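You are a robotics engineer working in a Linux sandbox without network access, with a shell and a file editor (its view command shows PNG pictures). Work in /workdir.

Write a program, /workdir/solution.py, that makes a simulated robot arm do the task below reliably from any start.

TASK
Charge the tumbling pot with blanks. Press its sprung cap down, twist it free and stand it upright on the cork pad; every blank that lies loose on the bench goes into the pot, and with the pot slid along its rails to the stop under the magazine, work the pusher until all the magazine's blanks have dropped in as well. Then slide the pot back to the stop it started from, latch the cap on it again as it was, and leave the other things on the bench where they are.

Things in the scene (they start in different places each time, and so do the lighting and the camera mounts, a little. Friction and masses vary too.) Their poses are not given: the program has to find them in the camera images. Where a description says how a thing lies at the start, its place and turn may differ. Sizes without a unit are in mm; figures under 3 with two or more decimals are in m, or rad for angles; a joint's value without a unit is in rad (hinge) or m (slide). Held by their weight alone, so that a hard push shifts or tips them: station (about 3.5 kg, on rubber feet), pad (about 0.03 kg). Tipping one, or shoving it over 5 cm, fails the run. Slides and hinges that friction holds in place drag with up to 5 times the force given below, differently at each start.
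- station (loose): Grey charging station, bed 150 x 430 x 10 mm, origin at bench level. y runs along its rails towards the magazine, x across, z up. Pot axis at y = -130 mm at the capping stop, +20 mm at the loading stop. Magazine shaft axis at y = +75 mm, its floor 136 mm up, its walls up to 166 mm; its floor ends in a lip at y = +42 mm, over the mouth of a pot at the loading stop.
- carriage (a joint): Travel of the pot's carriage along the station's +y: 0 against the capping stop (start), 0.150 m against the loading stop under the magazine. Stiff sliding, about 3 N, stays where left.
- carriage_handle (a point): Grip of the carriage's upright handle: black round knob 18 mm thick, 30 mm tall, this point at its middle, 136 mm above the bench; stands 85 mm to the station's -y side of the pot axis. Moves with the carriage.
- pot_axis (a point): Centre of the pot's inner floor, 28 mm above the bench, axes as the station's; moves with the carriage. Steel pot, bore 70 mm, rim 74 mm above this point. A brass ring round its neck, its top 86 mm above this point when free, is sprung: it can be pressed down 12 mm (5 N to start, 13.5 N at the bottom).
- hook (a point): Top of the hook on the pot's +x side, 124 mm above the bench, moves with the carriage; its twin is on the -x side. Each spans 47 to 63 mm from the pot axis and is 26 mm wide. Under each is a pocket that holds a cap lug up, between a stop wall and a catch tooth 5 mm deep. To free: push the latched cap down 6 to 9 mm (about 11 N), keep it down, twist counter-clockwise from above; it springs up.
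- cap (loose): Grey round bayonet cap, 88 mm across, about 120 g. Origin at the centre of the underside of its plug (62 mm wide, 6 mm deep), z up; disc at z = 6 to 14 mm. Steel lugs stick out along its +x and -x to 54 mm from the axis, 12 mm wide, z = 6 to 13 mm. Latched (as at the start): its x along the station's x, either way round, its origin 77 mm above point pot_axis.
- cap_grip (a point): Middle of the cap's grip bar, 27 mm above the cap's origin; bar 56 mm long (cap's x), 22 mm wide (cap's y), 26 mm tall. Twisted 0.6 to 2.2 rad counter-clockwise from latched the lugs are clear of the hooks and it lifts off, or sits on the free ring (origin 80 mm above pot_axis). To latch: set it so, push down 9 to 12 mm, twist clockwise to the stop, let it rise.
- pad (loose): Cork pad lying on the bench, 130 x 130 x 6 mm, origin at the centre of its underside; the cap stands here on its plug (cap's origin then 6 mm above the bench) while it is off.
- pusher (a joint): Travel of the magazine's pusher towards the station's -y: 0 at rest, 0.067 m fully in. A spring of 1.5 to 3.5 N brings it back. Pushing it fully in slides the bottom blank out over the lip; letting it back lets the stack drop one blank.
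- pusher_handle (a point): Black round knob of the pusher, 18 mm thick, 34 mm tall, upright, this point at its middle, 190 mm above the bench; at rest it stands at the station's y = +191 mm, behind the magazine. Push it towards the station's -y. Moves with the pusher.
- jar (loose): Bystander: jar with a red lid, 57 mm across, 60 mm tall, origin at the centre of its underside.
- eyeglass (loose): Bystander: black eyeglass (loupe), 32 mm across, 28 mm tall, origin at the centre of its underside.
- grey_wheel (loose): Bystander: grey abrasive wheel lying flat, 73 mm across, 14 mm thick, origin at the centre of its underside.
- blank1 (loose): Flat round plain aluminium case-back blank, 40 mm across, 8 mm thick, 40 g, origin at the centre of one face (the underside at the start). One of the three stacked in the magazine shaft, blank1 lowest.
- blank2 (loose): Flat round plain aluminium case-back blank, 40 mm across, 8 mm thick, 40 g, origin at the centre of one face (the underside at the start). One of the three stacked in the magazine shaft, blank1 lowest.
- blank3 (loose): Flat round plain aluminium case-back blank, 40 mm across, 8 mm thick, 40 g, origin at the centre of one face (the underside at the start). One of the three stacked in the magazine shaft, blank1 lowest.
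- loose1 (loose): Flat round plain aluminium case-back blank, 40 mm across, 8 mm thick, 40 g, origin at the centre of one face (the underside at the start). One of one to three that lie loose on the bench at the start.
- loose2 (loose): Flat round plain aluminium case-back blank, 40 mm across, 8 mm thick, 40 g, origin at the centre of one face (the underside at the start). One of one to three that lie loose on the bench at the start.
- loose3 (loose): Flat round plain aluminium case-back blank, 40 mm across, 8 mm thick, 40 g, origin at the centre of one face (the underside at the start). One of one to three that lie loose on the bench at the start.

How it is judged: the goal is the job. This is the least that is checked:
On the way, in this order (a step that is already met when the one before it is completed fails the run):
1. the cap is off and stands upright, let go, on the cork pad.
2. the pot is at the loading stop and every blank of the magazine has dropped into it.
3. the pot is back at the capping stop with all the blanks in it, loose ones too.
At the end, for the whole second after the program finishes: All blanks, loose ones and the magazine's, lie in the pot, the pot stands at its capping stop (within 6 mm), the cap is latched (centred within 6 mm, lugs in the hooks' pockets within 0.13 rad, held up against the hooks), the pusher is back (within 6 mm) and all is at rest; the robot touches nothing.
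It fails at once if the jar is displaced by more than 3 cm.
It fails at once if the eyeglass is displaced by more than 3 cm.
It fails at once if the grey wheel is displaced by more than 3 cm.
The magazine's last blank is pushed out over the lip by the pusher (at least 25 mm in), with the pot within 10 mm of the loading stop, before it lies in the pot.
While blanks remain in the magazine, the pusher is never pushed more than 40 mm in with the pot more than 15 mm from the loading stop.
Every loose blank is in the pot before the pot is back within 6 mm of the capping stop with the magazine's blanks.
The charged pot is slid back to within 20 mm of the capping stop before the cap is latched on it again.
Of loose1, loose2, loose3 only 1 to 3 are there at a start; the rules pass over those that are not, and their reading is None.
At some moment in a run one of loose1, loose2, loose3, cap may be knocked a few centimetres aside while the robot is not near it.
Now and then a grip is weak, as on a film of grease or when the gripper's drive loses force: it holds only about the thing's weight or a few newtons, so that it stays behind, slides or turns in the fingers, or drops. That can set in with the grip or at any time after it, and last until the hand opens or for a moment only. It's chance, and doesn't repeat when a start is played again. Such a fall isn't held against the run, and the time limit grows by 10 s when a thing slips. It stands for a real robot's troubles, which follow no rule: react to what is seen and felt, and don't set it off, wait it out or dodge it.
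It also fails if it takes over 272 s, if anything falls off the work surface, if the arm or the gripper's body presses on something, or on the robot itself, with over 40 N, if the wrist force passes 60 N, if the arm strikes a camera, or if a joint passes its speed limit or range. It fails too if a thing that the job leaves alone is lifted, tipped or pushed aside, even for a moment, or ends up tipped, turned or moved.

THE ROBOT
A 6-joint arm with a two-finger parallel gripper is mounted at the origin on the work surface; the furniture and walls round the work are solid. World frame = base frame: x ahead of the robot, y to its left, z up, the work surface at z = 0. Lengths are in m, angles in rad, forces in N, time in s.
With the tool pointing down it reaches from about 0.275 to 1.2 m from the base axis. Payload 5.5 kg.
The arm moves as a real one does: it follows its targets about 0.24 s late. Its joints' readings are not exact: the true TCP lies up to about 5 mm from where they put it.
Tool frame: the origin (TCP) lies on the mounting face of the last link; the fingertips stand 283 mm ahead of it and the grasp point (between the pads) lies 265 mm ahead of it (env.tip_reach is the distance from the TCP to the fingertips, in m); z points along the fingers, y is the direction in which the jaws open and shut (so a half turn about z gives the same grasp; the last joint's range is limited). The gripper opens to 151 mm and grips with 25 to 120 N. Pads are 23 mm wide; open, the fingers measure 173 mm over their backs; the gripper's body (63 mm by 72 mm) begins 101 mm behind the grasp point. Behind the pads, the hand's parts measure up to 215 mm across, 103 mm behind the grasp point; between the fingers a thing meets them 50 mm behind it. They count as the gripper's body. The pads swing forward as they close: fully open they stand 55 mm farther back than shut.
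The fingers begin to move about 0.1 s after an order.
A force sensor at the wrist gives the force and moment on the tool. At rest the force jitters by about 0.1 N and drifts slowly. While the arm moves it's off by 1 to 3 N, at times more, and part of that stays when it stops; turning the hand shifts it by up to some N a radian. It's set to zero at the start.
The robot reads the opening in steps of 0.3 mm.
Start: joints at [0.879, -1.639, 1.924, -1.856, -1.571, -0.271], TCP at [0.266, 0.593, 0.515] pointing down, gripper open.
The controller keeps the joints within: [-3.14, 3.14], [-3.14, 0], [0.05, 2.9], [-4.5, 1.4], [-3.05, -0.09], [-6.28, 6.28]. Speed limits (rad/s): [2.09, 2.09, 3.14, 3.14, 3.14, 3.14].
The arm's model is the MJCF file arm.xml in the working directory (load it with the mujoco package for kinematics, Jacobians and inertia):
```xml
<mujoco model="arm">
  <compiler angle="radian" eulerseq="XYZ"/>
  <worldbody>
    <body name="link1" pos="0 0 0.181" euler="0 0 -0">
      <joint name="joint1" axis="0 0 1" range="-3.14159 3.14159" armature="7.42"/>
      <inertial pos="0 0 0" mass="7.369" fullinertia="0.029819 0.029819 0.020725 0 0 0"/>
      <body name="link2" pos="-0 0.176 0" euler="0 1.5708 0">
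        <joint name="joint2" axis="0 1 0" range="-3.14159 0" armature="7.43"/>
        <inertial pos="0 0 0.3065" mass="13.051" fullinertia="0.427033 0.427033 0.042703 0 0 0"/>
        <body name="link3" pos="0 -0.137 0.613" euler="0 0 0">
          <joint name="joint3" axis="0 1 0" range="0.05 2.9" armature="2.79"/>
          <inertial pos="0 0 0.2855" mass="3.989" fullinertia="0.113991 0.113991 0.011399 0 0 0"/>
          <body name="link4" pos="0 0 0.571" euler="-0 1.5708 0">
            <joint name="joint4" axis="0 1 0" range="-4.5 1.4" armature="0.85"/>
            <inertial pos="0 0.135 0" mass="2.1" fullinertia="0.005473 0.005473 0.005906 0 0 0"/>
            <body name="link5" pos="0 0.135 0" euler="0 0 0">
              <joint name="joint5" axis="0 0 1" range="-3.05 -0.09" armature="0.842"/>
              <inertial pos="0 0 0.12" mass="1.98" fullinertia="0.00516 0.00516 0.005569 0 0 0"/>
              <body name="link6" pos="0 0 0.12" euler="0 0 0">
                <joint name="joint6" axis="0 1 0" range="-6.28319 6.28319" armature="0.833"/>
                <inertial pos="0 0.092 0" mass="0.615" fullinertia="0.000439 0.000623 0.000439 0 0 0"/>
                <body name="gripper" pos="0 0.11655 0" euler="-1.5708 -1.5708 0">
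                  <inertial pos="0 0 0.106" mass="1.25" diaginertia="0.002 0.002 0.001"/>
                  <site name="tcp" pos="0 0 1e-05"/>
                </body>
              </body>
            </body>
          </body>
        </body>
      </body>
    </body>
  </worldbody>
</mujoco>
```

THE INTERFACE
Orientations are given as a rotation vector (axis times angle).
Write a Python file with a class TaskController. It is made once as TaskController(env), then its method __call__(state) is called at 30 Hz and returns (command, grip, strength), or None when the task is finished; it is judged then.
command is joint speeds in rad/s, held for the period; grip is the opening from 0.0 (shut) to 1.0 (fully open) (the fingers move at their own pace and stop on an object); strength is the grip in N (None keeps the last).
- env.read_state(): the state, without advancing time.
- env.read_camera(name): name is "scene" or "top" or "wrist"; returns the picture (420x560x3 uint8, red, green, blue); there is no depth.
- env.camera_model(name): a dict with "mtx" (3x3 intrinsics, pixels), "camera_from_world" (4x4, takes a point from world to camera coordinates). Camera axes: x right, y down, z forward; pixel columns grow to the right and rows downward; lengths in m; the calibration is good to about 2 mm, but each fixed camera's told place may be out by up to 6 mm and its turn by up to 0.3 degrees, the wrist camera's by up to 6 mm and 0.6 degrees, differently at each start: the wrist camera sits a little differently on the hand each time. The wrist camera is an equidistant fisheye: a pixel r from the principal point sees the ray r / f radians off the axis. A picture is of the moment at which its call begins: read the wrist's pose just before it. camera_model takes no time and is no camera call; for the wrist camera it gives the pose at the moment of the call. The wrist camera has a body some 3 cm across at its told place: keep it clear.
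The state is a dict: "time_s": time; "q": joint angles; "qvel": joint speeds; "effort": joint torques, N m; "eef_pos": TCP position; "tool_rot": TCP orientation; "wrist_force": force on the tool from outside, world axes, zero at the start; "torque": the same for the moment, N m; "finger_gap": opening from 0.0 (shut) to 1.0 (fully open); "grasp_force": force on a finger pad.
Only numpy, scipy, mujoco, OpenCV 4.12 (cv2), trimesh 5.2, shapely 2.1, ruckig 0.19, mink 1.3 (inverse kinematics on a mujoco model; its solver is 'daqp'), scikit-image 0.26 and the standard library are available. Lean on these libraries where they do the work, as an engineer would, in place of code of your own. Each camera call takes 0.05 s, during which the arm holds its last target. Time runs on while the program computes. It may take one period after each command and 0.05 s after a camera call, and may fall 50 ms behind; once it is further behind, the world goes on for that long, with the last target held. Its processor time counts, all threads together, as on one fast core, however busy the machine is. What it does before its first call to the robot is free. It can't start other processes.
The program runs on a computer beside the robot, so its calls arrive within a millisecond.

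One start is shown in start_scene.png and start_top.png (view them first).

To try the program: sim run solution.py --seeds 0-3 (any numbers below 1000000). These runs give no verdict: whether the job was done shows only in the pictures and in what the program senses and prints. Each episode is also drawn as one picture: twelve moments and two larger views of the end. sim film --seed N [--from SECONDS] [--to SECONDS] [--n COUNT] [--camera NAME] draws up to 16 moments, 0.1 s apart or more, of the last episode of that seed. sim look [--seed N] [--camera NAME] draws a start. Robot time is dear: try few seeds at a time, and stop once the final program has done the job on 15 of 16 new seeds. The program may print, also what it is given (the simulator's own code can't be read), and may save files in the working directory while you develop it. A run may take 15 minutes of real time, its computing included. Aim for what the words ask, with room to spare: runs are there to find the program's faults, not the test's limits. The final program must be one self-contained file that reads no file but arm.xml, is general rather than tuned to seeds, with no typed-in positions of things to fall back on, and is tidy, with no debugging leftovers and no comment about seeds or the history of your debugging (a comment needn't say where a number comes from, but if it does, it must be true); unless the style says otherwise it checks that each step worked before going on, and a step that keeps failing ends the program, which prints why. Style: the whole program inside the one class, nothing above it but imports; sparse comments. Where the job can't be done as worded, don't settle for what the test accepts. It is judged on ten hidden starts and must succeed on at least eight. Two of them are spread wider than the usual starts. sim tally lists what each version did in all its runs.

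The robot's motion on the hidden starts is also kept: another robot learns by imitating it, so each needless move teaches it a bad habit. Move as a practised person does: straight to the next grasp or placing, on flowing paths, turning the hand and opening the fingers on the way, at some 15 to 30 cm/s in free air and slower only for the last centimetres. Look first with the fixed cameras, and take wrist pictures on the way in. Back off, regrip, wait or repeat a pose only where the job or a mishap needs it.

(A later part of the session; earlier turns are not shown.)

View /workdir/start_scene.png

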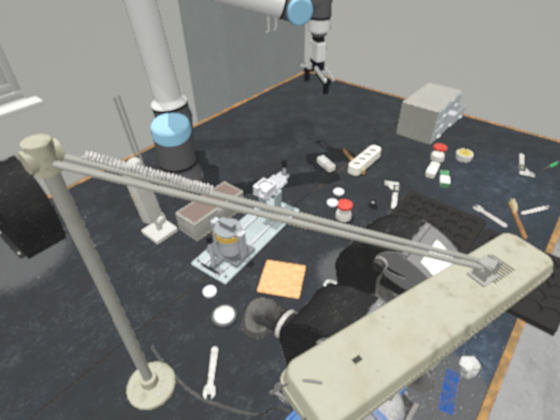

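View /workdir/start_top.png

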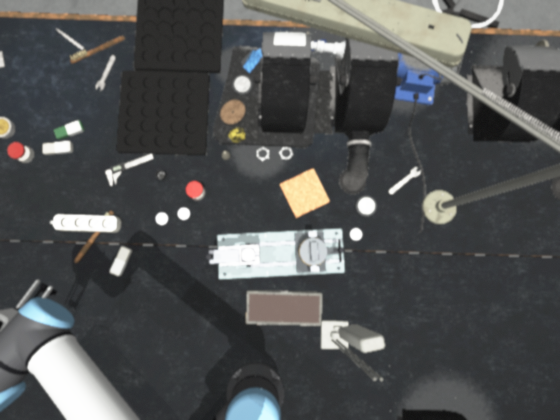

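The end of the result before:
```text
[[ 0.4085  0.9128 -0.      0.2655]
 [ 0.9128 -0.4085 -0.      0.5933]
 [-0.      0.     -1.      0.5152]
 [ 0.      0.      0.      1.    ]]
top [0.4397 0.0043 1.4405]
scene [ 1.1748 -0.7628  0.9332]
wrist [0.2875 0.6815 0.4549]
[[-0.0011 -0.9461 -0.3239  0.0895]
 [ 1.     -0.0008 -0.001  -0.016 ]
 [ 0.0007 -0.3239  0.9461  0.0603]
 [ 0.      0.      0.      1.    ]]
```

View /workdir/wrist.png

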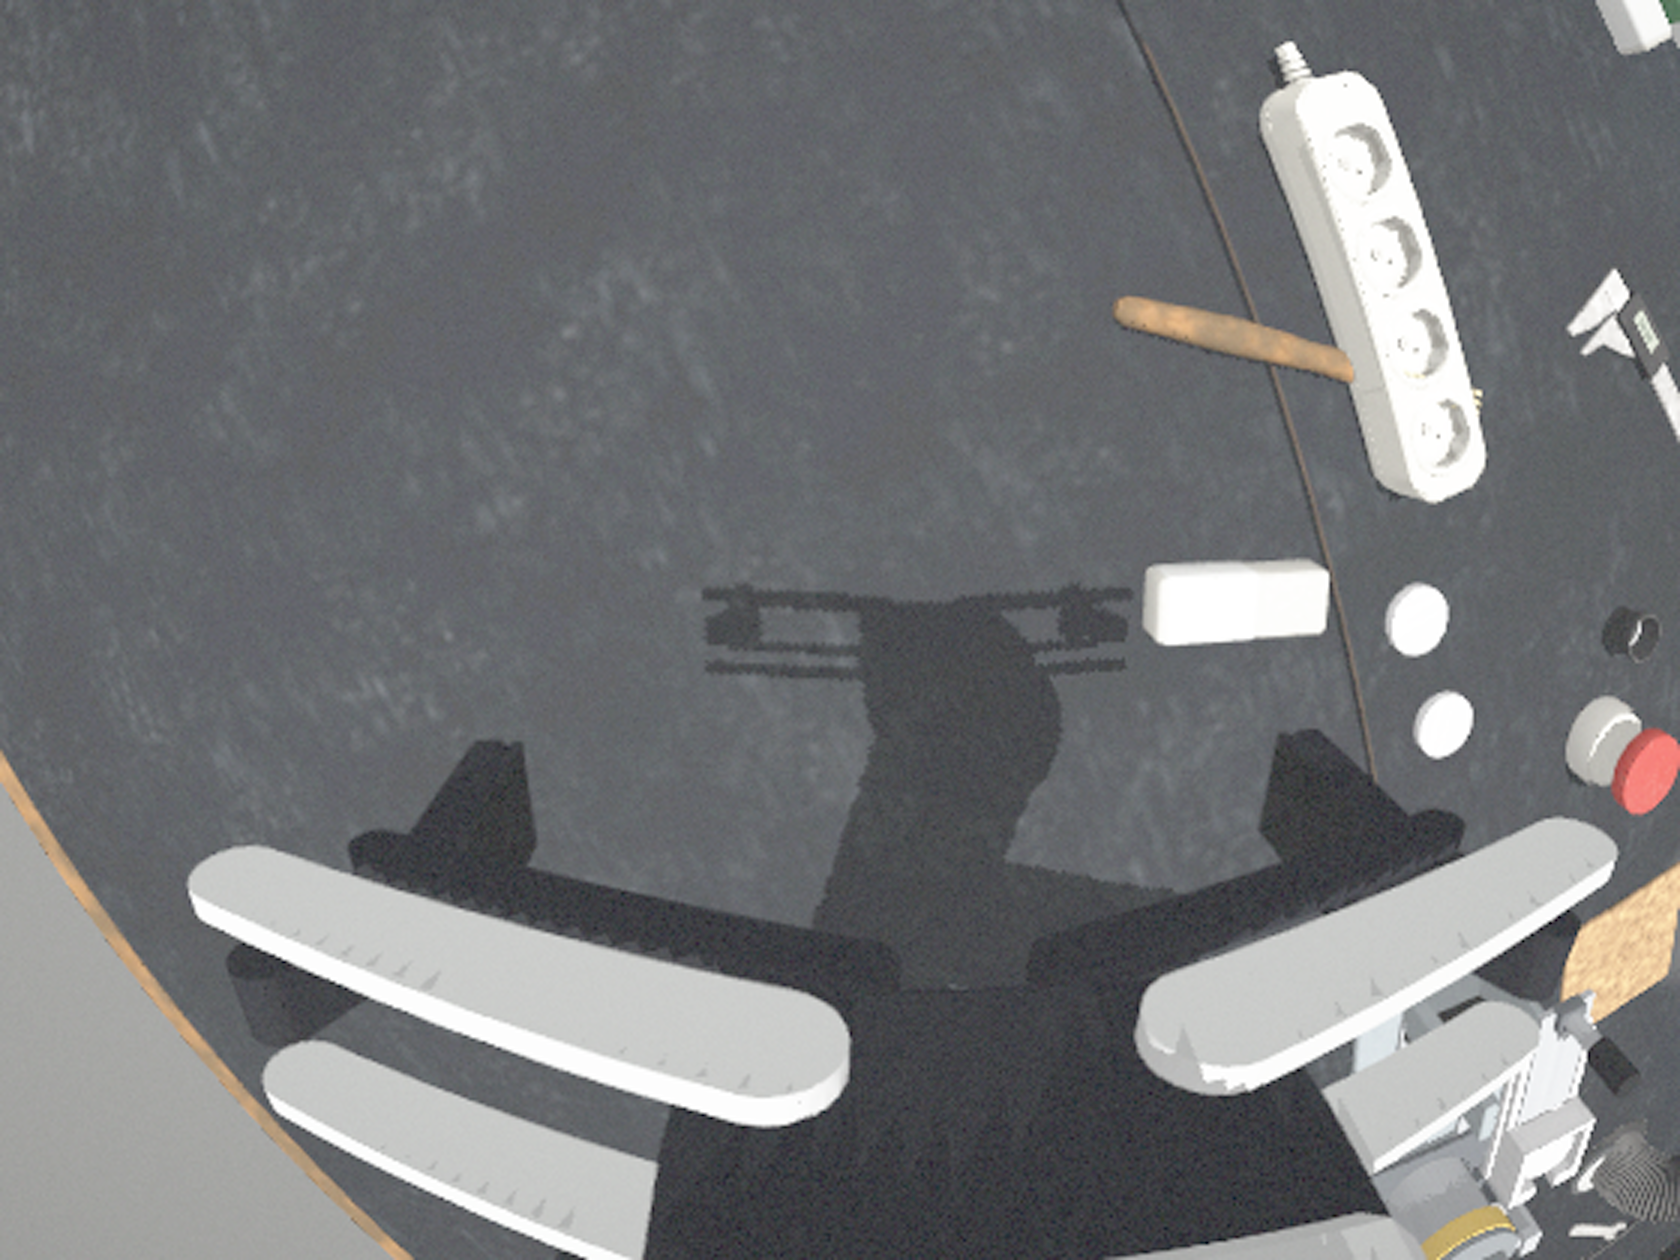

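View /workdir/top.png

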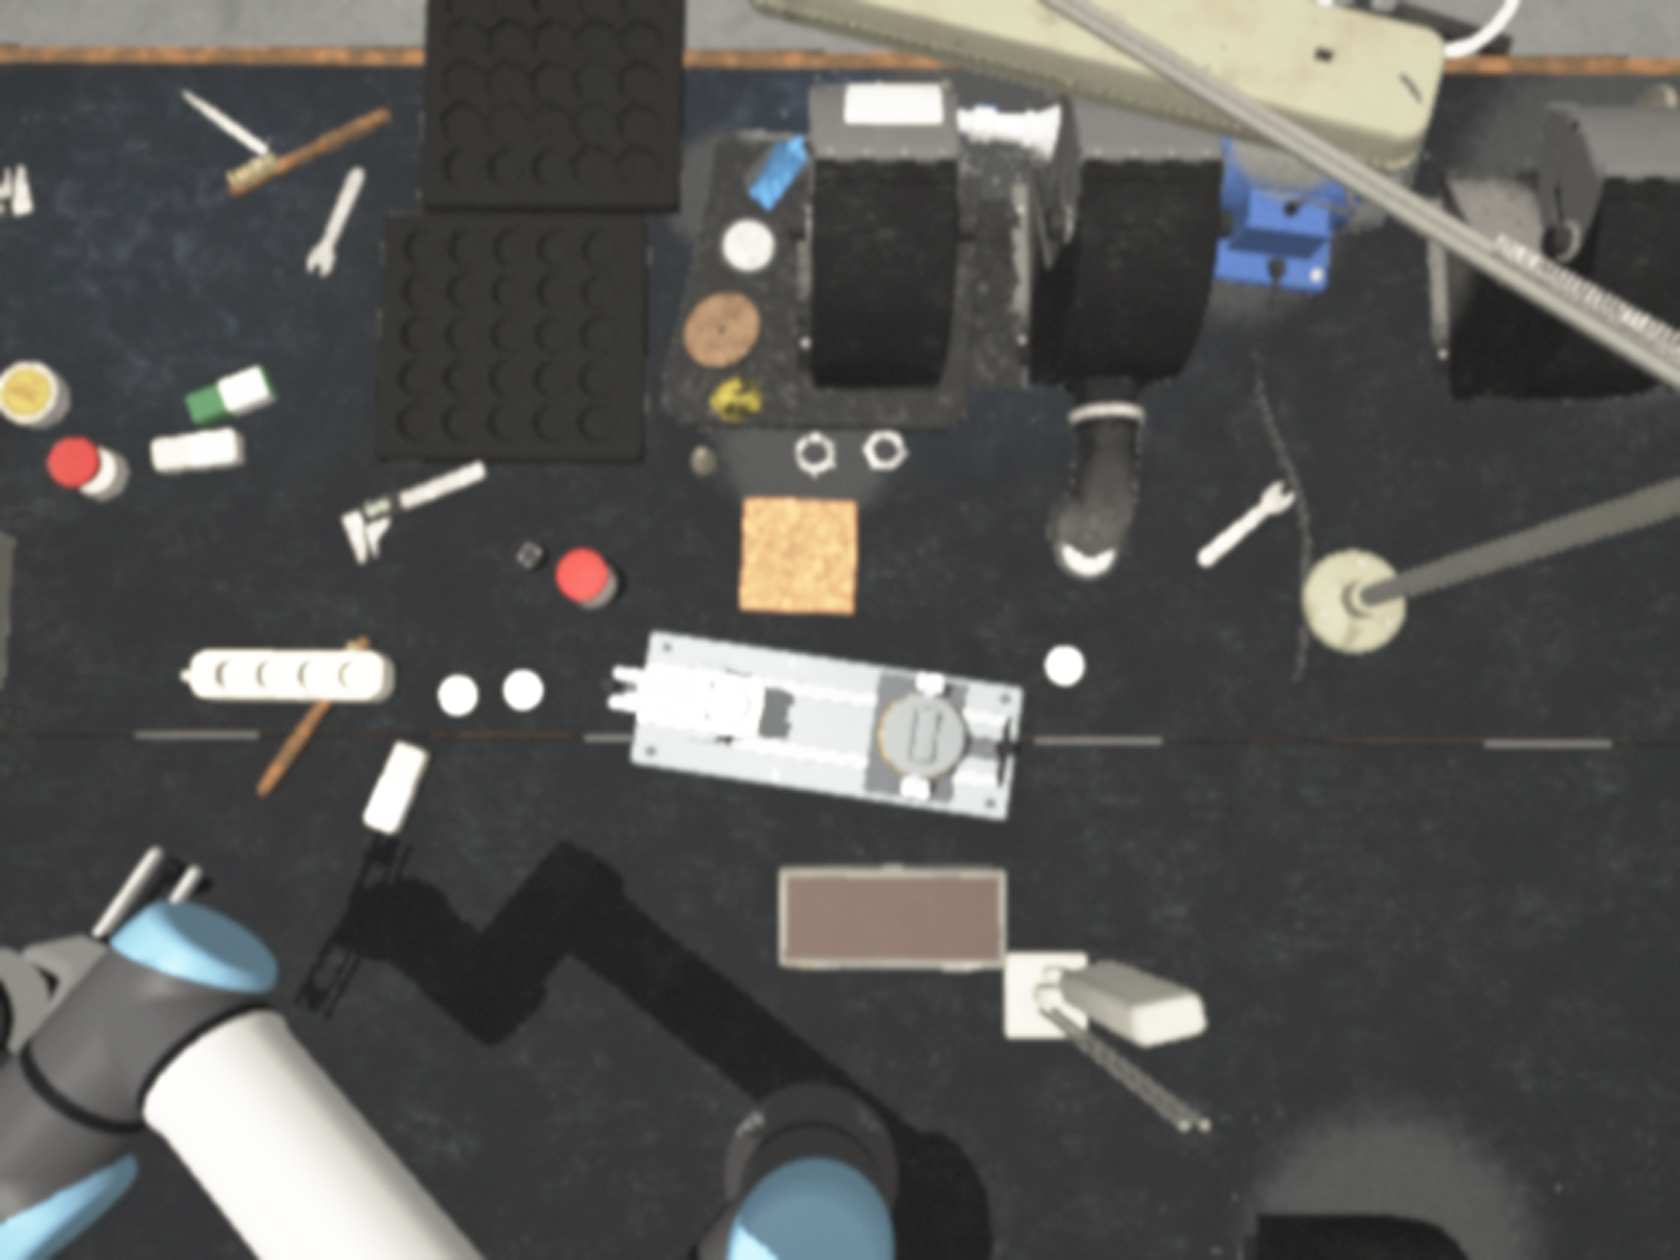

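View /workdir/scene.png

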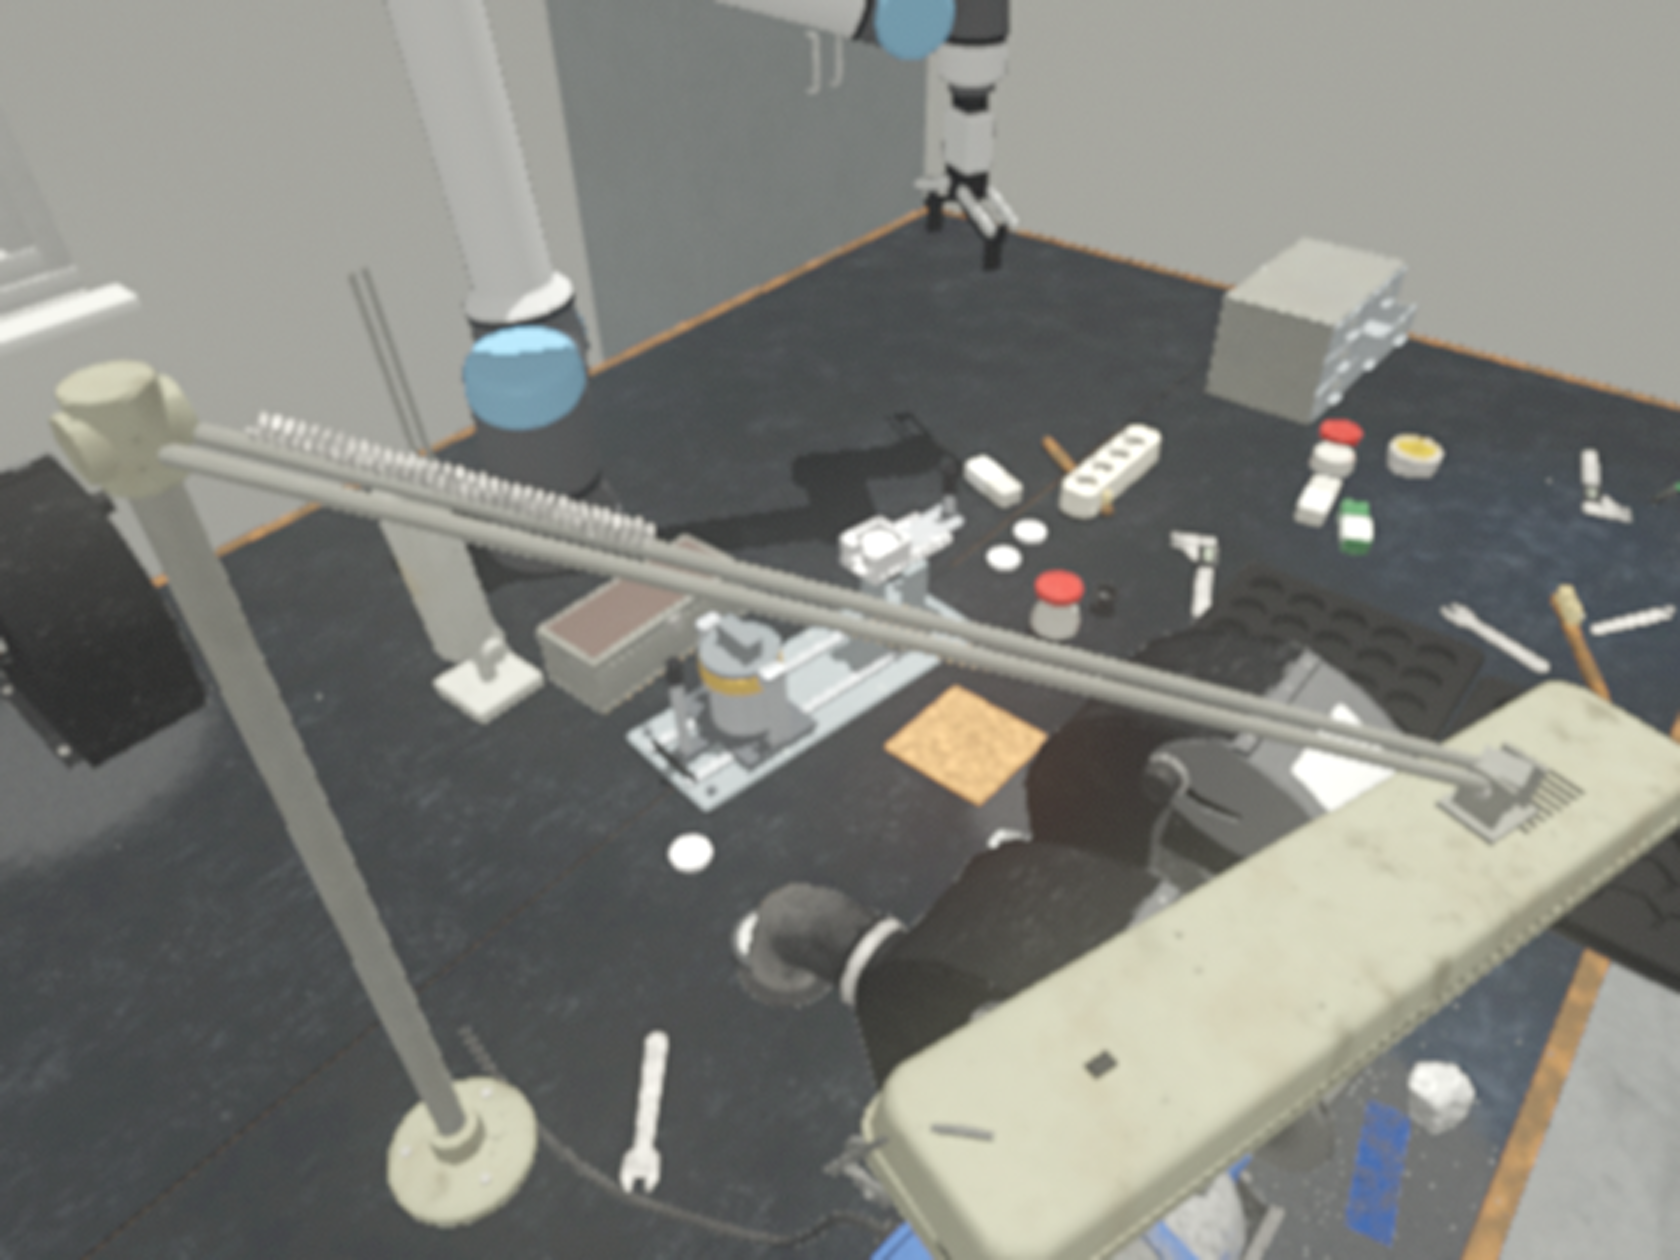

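```bash
cd /workdir; cat > tri.py <<'E'
import pickle,numpy as np,cv2
np.set_printoptions(precision=3,suppress=True)
d=pickle.load(open('d/p0.pkl','rb'))
P={n:d[n][0]['mtx']@d[n][0]['camera_from_world'][:3] for n in('top','scene')}
def tri(a,b):
    a=(np.array(a)-1)/3.;b=(np.array(b)-1)/3.
    X=cv2.triangulatePoints(P['top'],P['scene'],a,b)[:,0];X/=X[3];r=P['top']@X
    return X[:3],r[:2]/r[2]-a
for k,a,b in [('pipe end',(1090,520),(800,915)),('pipe clamp',(1106,410),(868,950)),('rod',(1186,1126),(355,275)),('box c',(1003,872),(595,660)),('box c2',(1003,965),(540,628)),('lamp base',(1356,600),(458,1140)),('lamp hole',(1325,55),(1100,1065)),('blank',(1064,665),(690,852)),('jar',(582,574),(1058,586)),('strip',(362,675),(1087,480)),('brick',(410,745),(1020,485)),('nut',(884,450),(1008,838)),('grinder',(895,103),(1345,760)),('post foot',(1045,990),(490,645))]:
    print(k,*tri(a,b))
E
python tri.py
cat > probe1.py <<'E'
import numpy as np, pickle, mujoco
from scipy.spatial.transform import Rotation as R
class TaskController:
    def __init__(s, env):
        s.env=env
        s.m=mujoco.MjModel.from_xml_path('arm.xml'); s.d=mujoco.MjData(s.m)
        s.st=env.read_state(); s.q=s.st['q'].copy(); s.g=1.0
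        s.log=[]; s.pics=[]; s.gen=s.run()
    def fk(s,q):
        s.d.qpos[:]=q; mujoco.mj_kinematics(s.m,s.d); mujoco.mj_comPos(s.m,s.d)
        return s.d.site_xpos[0].copy(), s.d.site_xmat[0].reshape(3,3).copy()
    def ik(s,p,yaw):
        c,n=np.cos(yaw),np.sin(yaw); Rt=np.array([[c,n,0],[n,-c,0],[0,0,-1]]); q=s.q.copy(); J=np.zeros((6,6))
        for i in range(4):
            a,b=s.fk(q); mujoco.mj_jacSite(s.m,s.d,J[:3],J[3:],0)
            q+=np.linalg.solve(J,np.r_[p+[0,0,.2832]-a,R.from_matrix(Rt@b.T).as_rotvec()])
        return q
    def move(s,to,T,wait=0.6):
        a=s.pose.copy(); to=np.array(to,float); n=int(T*30)
        for i in range(1,n+1):
            u=i/n; u=u**3*(10-15*u+6*u*u); s.pose=a+(to-a)*u
            yield (s.ik(s.pose[:3],s.pose[3])-s.q)*30
        for i in range(int(wait*30)): yield np.zeros(6)
    def pic(s,n='wrist'):
        st=s.env.read_state(); m=s.env.camera_model(n); s.pics.append((n,st,m,s.env.read_camera(n)))
    def run(s):
        p,r=s.fk(s.q); s.pose=np.r_[p-[0,0,.2832],np.arctan2(r[1,0],r[0,0])]
        for n in('wrist','top','scene'): s.pic(n)
        yield from s.move([.45,.25,.26,0],2); s.pic(); s.g=0.4
        yield from s.move([.49,.05,.26,0],1.2); s.pic()
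        yield from s.move([.49,-.11,.26,0],1.2); s.pic()
        yield from s.move([.49,-.11,.19,0],.8); s.pic()
        yield from s.move([.49,-.11,.19,.8],1); s.pic()
        yield from s.move([.49,-.11,.22,1.57],1); s.pic()
        yield from s.move([.49,.05,.26,1.57],1); s.pic()
        yield from s.move([.52,0,.26,2.8],1.5); s.pic(); s.g=0
        yield from s.move([.49,0,.26,-.8],2.5); s.pic()
        yield from s.move([.49,-.05,.24,-1.57],1.2); s.pic(); s.pic('top'); s.pic('scene')
        pickle.dump((s.log,s.pics),open('d/p1.pkl','wb'))
    def __call__(s,st):
        s.st=st
        v=next(s.gen,None)
        if v is None: return None
        s.q+=v/30; s.log.append((st,s.q.copy(),s.pose.copy(),s.g))
        return v,s.g,40
E
sim run probe1.py --seeds 0
python -c "
import pickle,cv2,numpy as np
log,pics=pickle.load(open('d/p1.pkl','rb'))
im=[p[3][...,::-1] for p in pics[3:15]]
cv2.imwrite('m.png',np.vstack([np.hstack(im[i:i+3]) for i in range(0,12,3)]))
"
```

View /workdir/m.png

```text
pipe end [ 0.725 -0.303  0.07 ] [-0.582 -0.613]
pipe clamp [ 0.827 -0.316  0.124] [1.264 1.353]
rod [ 0.19  -0.267  0.523] [1.925 1.242]
box c [ 0.338 -0.201  0.095] [0.091 0.079]
box c2 [ 0.241 -0.2    0.091] [0.117 0.096]
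lamp base [ 0.638 -0.617  0.029] [0.483 0.376]
lamp hole [ 1.072 -0.447  0.393] [0.078 0.102]
blank [ 0.565 -0.285  0.018] [0.278 0.262]
jar [0.658 0.255 0.078] [0.159 0.215]
strip [0.551 0.5   0.065] [-0.659 -0.943]
brick [0.475 0.449 0.053] [-0.742 -0.993]
nut [ 0.81  -0.08   0.033] [0.201 0.25 ]
grinder [ 1.073 -0.074  0.31 ] [-0.085 -0.146]
post foot [ 0.212 -0.248  0.081] [0.765 0.596]
seed 0: ran (21.45 s)
  peaks (forces smoothed over 0.04 s; joint_speed as a share of its limit): {'wrist_N': 1.32, 'joint_speed': 0.83}
seed 0 drawn, picture: /workdir/pics/film_2_0.png
1 run
```

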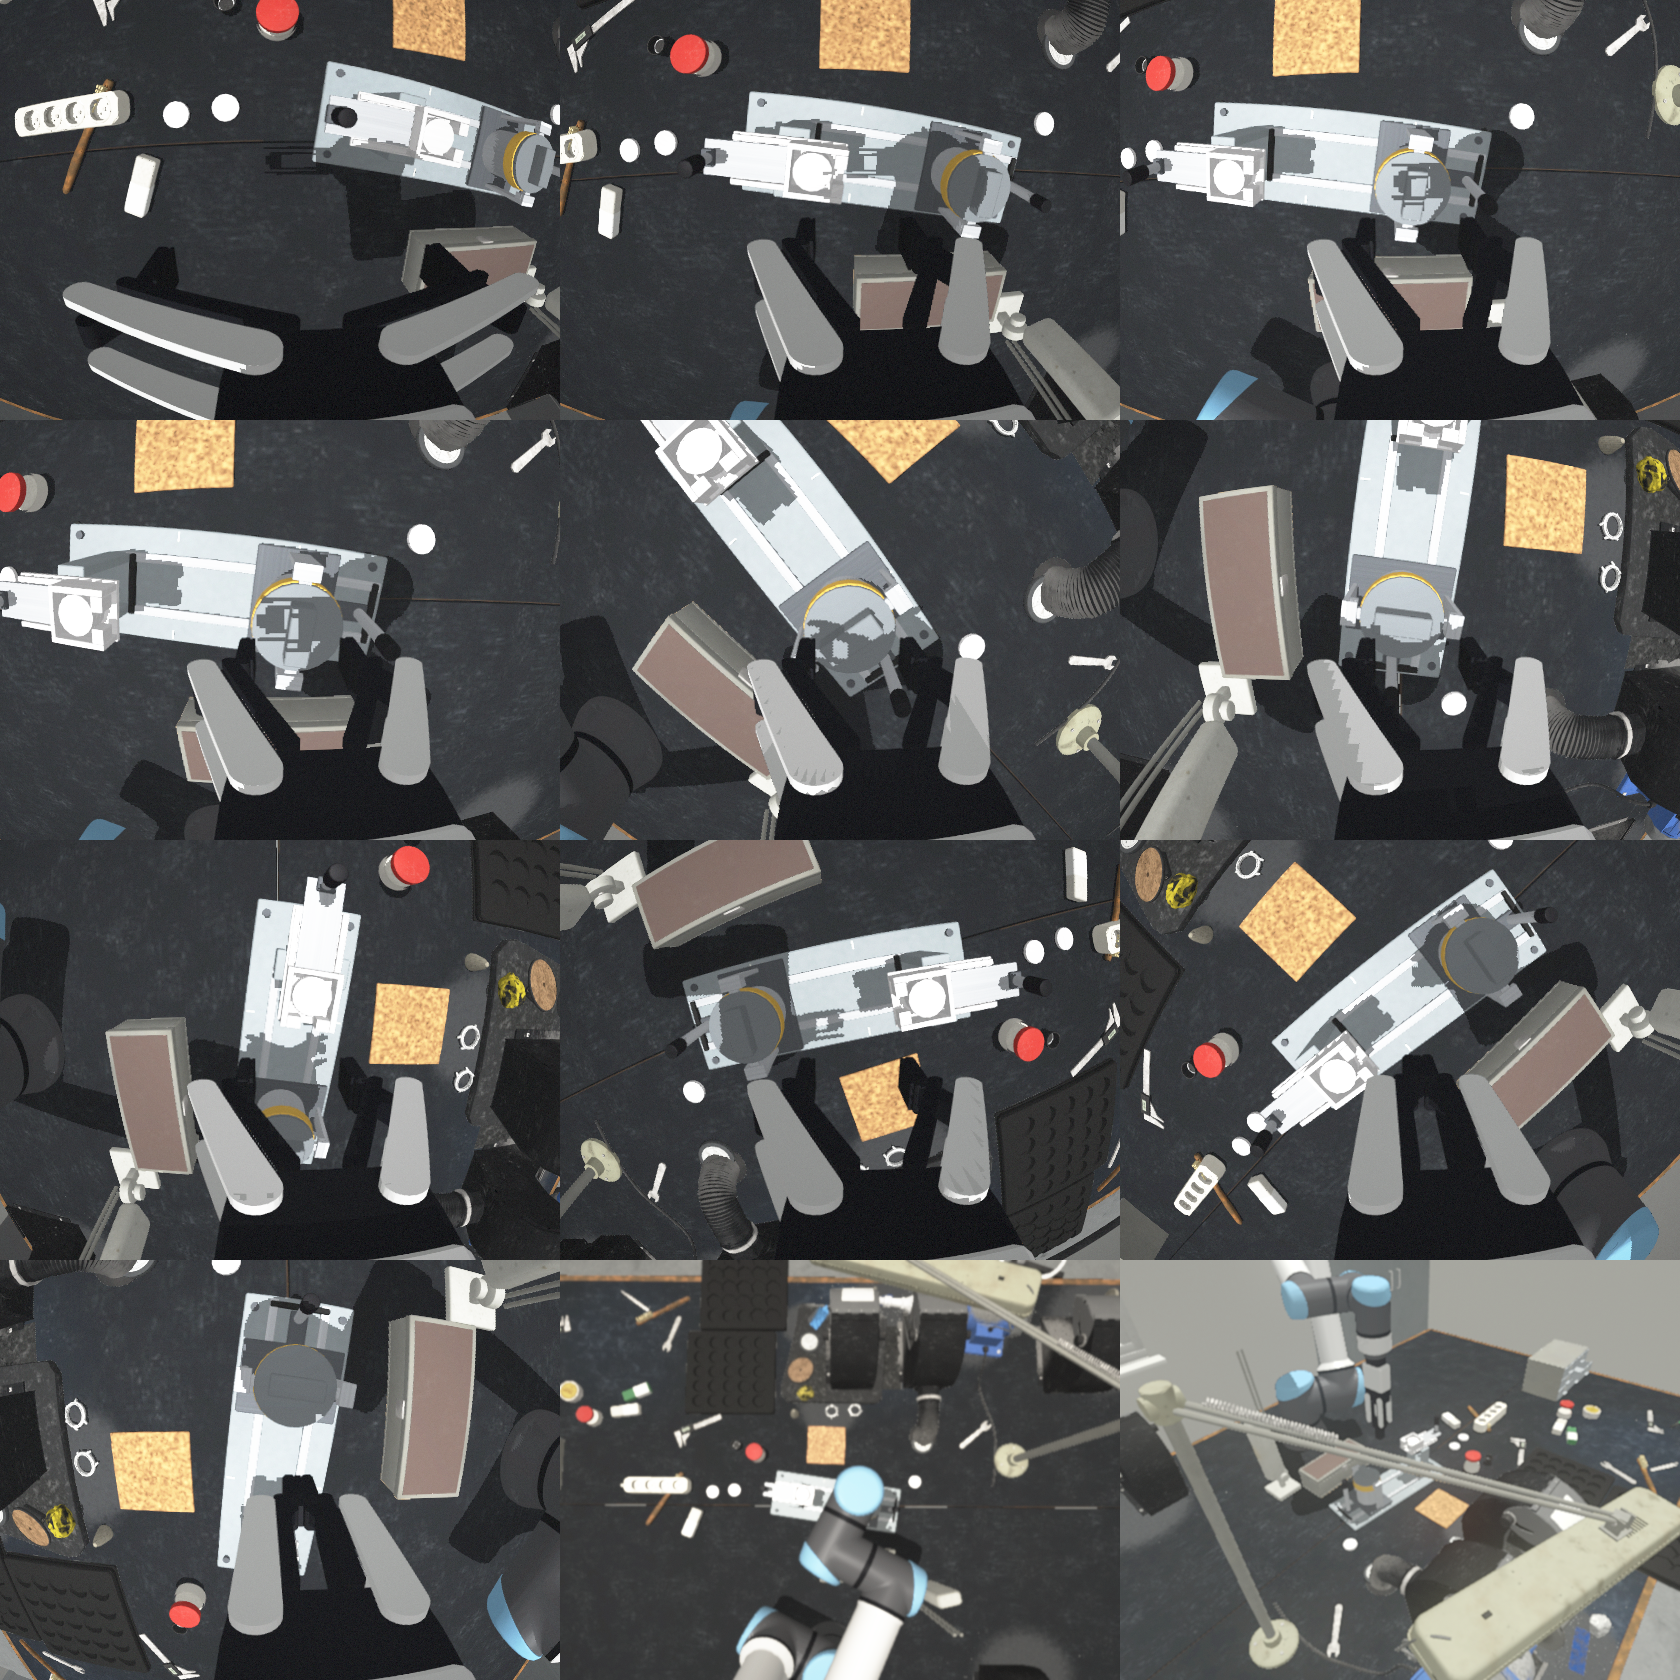

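```bash
cd /workdir; cat > a1.py <<'E'
import pickle,cv2,numpy as np
np.set_printoptions(precision=4,suppress=True,linewidth=150)
log,pics=pickle.load(open('d/p1.pkl','rb'))
t=np.array([l[0]['time_s'] for l in log]);q=np.array([l[0]['q'] for l in log]);qt=np.array([l[1] for l in log])
print(np.unique(np.diff(t).round(4),return_counts=True))
for i in list(range(0,90,3)): print(round(t[i],3),qt[i,0].round(4),q[i,0].round(4),(qt[i]-q[i]),log[i][0]['wrist_force'].round(2),round(log[i][0]['finger_gap'],3))
for p in pics: print(p[0],p[1]['time_s'],p[1]['wrist_force'],p[1]['torque'],p[1]['finger_gap'],p[1]['eef_pos'])
print(qt[-1]-q[-1])
g=np.array([l[0]['finger_gap'] for l in log]);print(g[75:115])
# fit delay + first order
from scipy.optimize import least_squares
def sim(p,j):
    tt=np.arange(0,t[-1],.002);x=np.interp(tt-p[0],np.c_[t,t+1/30-1e-6].ravel(),np.c_[np.r_[q[0,j],qt[:-1,j]],qt[:,j]].ravel())
    from scipy.signal import lfilter
    y=x-x[0]
    for tau in p[1:]:
        a=np.exp(-.002/tau);y=lfilter([1-a],[1,-a],y)
    return np.interp(t,tt,y)+x[0]-q[:,j]
for j in range(6):
    r=least_squares(sim,[.1,.1,.02],args=(j,));print(j,r.x,np.abs(r.fun).max())
im=[cv2.resize(pics[i][3][100:320,170:420,::-1],None,fx=3.3,fy=3.3,interpolation=cv2.INTER_CUBIC) for i in (5,6,8,7)]
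cv2.imwrite('m.png',np.vstack([np.hstack(im[:2]),np.hstack(im[2:])]))
E
python a1.py
```

View /workdir/m.png

```text
(array([0.0333, 0.0334, 0.0833, 0.1833]), array([377, 194,   9,   1]))
0.0 0.879 0.879 [-0. -0.  0. -0.  0.  0.] [0. 0. 0.] 1.0
0.25 0.8774 0.879 [-0.0015 -0.0011  0.0009  0.0002  0.      0.0015] [-0.04 -0.05  0.02] 1.0
0.35 0.8713 0.8787 [-0.0074 -0.0054  0.0044  0.0011  0.      0.0073] [-0.09  0.42  0.21] 1.0
0.45 0.8583 0.8771 [-0.0188 -0.0136  0.0108  0.0028 -0.      0.0182] [-0.08  0.32  0.2 ] 1.0
0.55 0.8368 0.8721 [-0.0352 -0.0249  0.0195  0.0054 -0.      0.0332] [-0.52  0.81 -0.87] 1.0
0.65 0.806 0.8617 [-0.0556 -0.038   0.0291  0.0088 -0.0001  0.0503] [-0.65  1.75  0.05] 1.0
0.75 0.7656 0.8442 [-0.0786 -0.051   0.0379  0.013  -0.0001  0.0673] [-1.91  0.08  0.44] 1.0
0.85 0.7158 0.8185 [-0.1027 -0.0624  0.0447  0.0176 -0.0001  0.082 ] [-0.01 -0.38  0.09] 1.0
0.95 0.6576 0.7838 [-0.1262 -0.0706  0.0483  0.0222 -0.0001  0.093 ] [-0.75 -0.24 -1.05] 1.0
1.05 0.5928 0.7402 [-0.1474 -0.0746  0.0484  0.0261 -0.0001  0.0995] [0.16 0.88 0.29] 1.0
1.15 0.5238 0.6881 [-0.1643 -0.0738  0.045   0.0288 -0.      0.1016] [ 1.3   0.41 -0.1 ] 1.0
1.25 0.4539 0.6288 [-0.175  -0.0684  0.0388  0.0296 -0.      0.0997] [0.34 0.05 0.07] 1.0
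1.35 0.3864 0.5645 [-0.1781 -0.0594  0.0309  0.0285 -0.      0.0948] [ 0.34  1.03 -2.27] 1.0
1.45 0.3247 0.4977 [-0.173  -0.0481  0.0226  0.0256  0.      0.0876] [ 1.37 -2.49 -0.24] 1.0
1.55 0.2716 0.4314 [-0.1598 -0.0362  0.0147  0.0217  0.      0.0786] [ 1.48 -0.15  0.36] 1.0
1.65 0.2289 0.3688 [-0.1399 -0.0253  0.0082  0.0172  0.      0.068 ] [ 2.45 -0.7   1.3 ] 1.0
1.75 0.1974 0.3126 [-0.1152 -0.0164  0.0036  0.0129  0.0001  0.0561] [ 2.02 -0.94 -0.49] 1.0
1.85 0.177 0.2649 [-0.088  -0.0098  0.0009  0.009   0.0001  0.0432] [ 3.04 -2.69 -0.58] 1.0
1.95 0.1662 0.2272 [-0.061  -0.0055 -0.0003  0.0059  0.0001  0.0303] [ 3.73 -2.4  -0.58] 1.0
2.05 0.1626 0.1997 [-0.0371 -0.0029 -0.0005  0.0034  0.0001  0.0186] [ 3.54 -2.29  0.05] 1.0
2.15 0.1623 0.1818 [-0.0195 -0.0014 -0.0003  0.0018  0.      0.0099] [ 1.89 -1.87 -0.64] 1.0
2.25 0.1623 0.1717 [-0.0094 -0.0007 -0.0001  0.0009  0.      0.0048] [ 2.19 -2.21  0.27] 1.0
2.35 0.1623 0.1667 [-0.0044 -0.0003 -0.0001  0.0004  0.      0.0023] [ 2.1  -2.05 -0.39] 1.0
2.45 0.1623 0.1643 [-0.002  -0.0002 -0.      0.0002  0.      0.001 ] [ 1.87 -1.68 -0.37] 1.0
2.55 0.1623 0.1632 [-0.0009 -0.0001 -0.      0.0001 -0.      0.0005] [ 1.96 -1.98 -0.4 ] 1.0
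2.65 0.1623 0.1627 [-0.0004 -0.      0.      0.      0.      0.0002] [ 2.19 -1.9  -0.32] 1.0
2.75 0.1622 0.1625 [-0.0003 -0.      0.      0.     -0.     -0.    ] [ 1.98 -1.84 -0.39] 1.0
2.9 0.1574 0.1623 [-0.0049 -0.0014  0.0009  0.0005  0.     -0.0048] [ 2.16 -1.94 -0.29] 1.0
3.0 0.1396 0.1615 [-0.0219 -0.0061  0.0039  0.0022 -0.     -0.0218] [ 1.87 -1.92 -0.19] 0.933
3.1 0.1051 0.1565 [-0.0514 -0.0134  0.0086  0.0048 -0.0001 -0.0512] [ 2.43 -0.5  -0.06] 0.843
wrist 0.0 [0. 0. 0.] [-0.     -0.0004  0.0003] 1.0003315649867375 [0.2655 0.5933 0.5152]
top 0.05 [-0.0151  0.0052  0.027 ] [-0.0032  0.0004 -0.0012] 1.0003315649867375 [0.2655 0.5933 0.5152]
scene 0.1 [-0.0059 -0.0498  0.0412] [ 0.0062  0.0068 -0.0017] 1.0003315649867375 [0.2655 0.5933 0.5152]
wrist 2.75 [ 1.9825 -1.8415 -0.3938] [-0.0829 -0.073  -0.023 ] 1.0003315649867375 [0.45   0.2501 0.5432]
wrist 4.6 [ 2.1051 -1.8307 -0.2643] [-0.0871 -0.0685 -0.0212] 0.39920424403183025 [0.49   0.0502 0.5432]
wrist 6.45 [ 2.1228 -1.6748 -0.2045] [-0.0845 -0.0692 -0.0198] 0.39920424403183025 [ 0.49   -0.1099  0.5432]
wrist 7.9 [ 2.3197 -1.5466 -0.1146] [-0.0786 -0.0783 -0.025 ] 0.39920424403183025 [ 0.49   -0.11    0.4733]
wrist 9.55 [ 0.8386 -0.2633  0.0298] [-0.0284 -0.0194 -0.0053] 0.39920424403183025 [ 0.49   -0.11    0.4732]
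wrist 11.2 [-1.3259  0.1653 -0.2895] [-0.0175  0.0477  0.0016] 0.39920424403183025 [ 0.49   -0.11    0.5032]
wrist 12.85 [-1.0627  0.2208  0.0133] [-0.0082  0.0324 -0.0028] 0.39920424403183025 [0.49   0.0498 0.5432]
wrist 15.0 [-3.2737 -2.2953 -0.245 ] [-0.0925  0.1092 -0.0052] 0.39920424403183025 [0.52   0.     0.5432]
wrist 18.15 [ 1.7026 -3.7694 -0.0563] [-0.1436 -0.0525 -0.0338] -0.0 [0.49   0.     0.5432]
wrist 20.0 [ 0.1726 -4.8755  0.2366] [-0.1895 -0.0009 -0.044 ] -0.0 [ 0.49   -0.05    0.5232]
top 20.05 [ 0.0409 -4.9385  0.097 ] [-0.1859  0.0005 -0.044 ] 0.0 [ 0.49   -0.05    0.5232]
scene 20.1 [ 0.1038 -4.9295  0.2483] [-0.1888 -0.0051 -0.0418] 0.0 [ 0.49   -0.05    0.5232]
[-0.0001  0.      0.     -0.     -0.      0.0007]
[1.0003 1.0003 1.0003 1.0003 1.0003 1.0003 1.0003 0.9818 0.9586 0.933  0.9052 0.875  0.8425 0.8054 0.7682 0.7265 0.6847 0.6406 0.5942 0.5524 0.5153
 0.4804 0.4456 0.4108 0.4015 0.3992 0.3992 0.3992 0.3992 0.3992 0.3992 0.3992 0.3992 0.3992 0.3992 0.3992 0.3992 0.3992 0.3992 0.3992]
0 [0.04   0.1225 0.0715] 0.00010280933593870278
1 [0.044  0.1268 0.0633] 0.00016977874570178741
2 [0.0453 0.1282 0.0607] 0.00019737132900887744
3 [0.0365 0.1256 0.072 ] 0.00010861730452393914
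4 [0.1  0.1  0.02] 9.7547403680176e-05
5 [0.0375 0.1253 0.0712] 0.00010556100060243878
```

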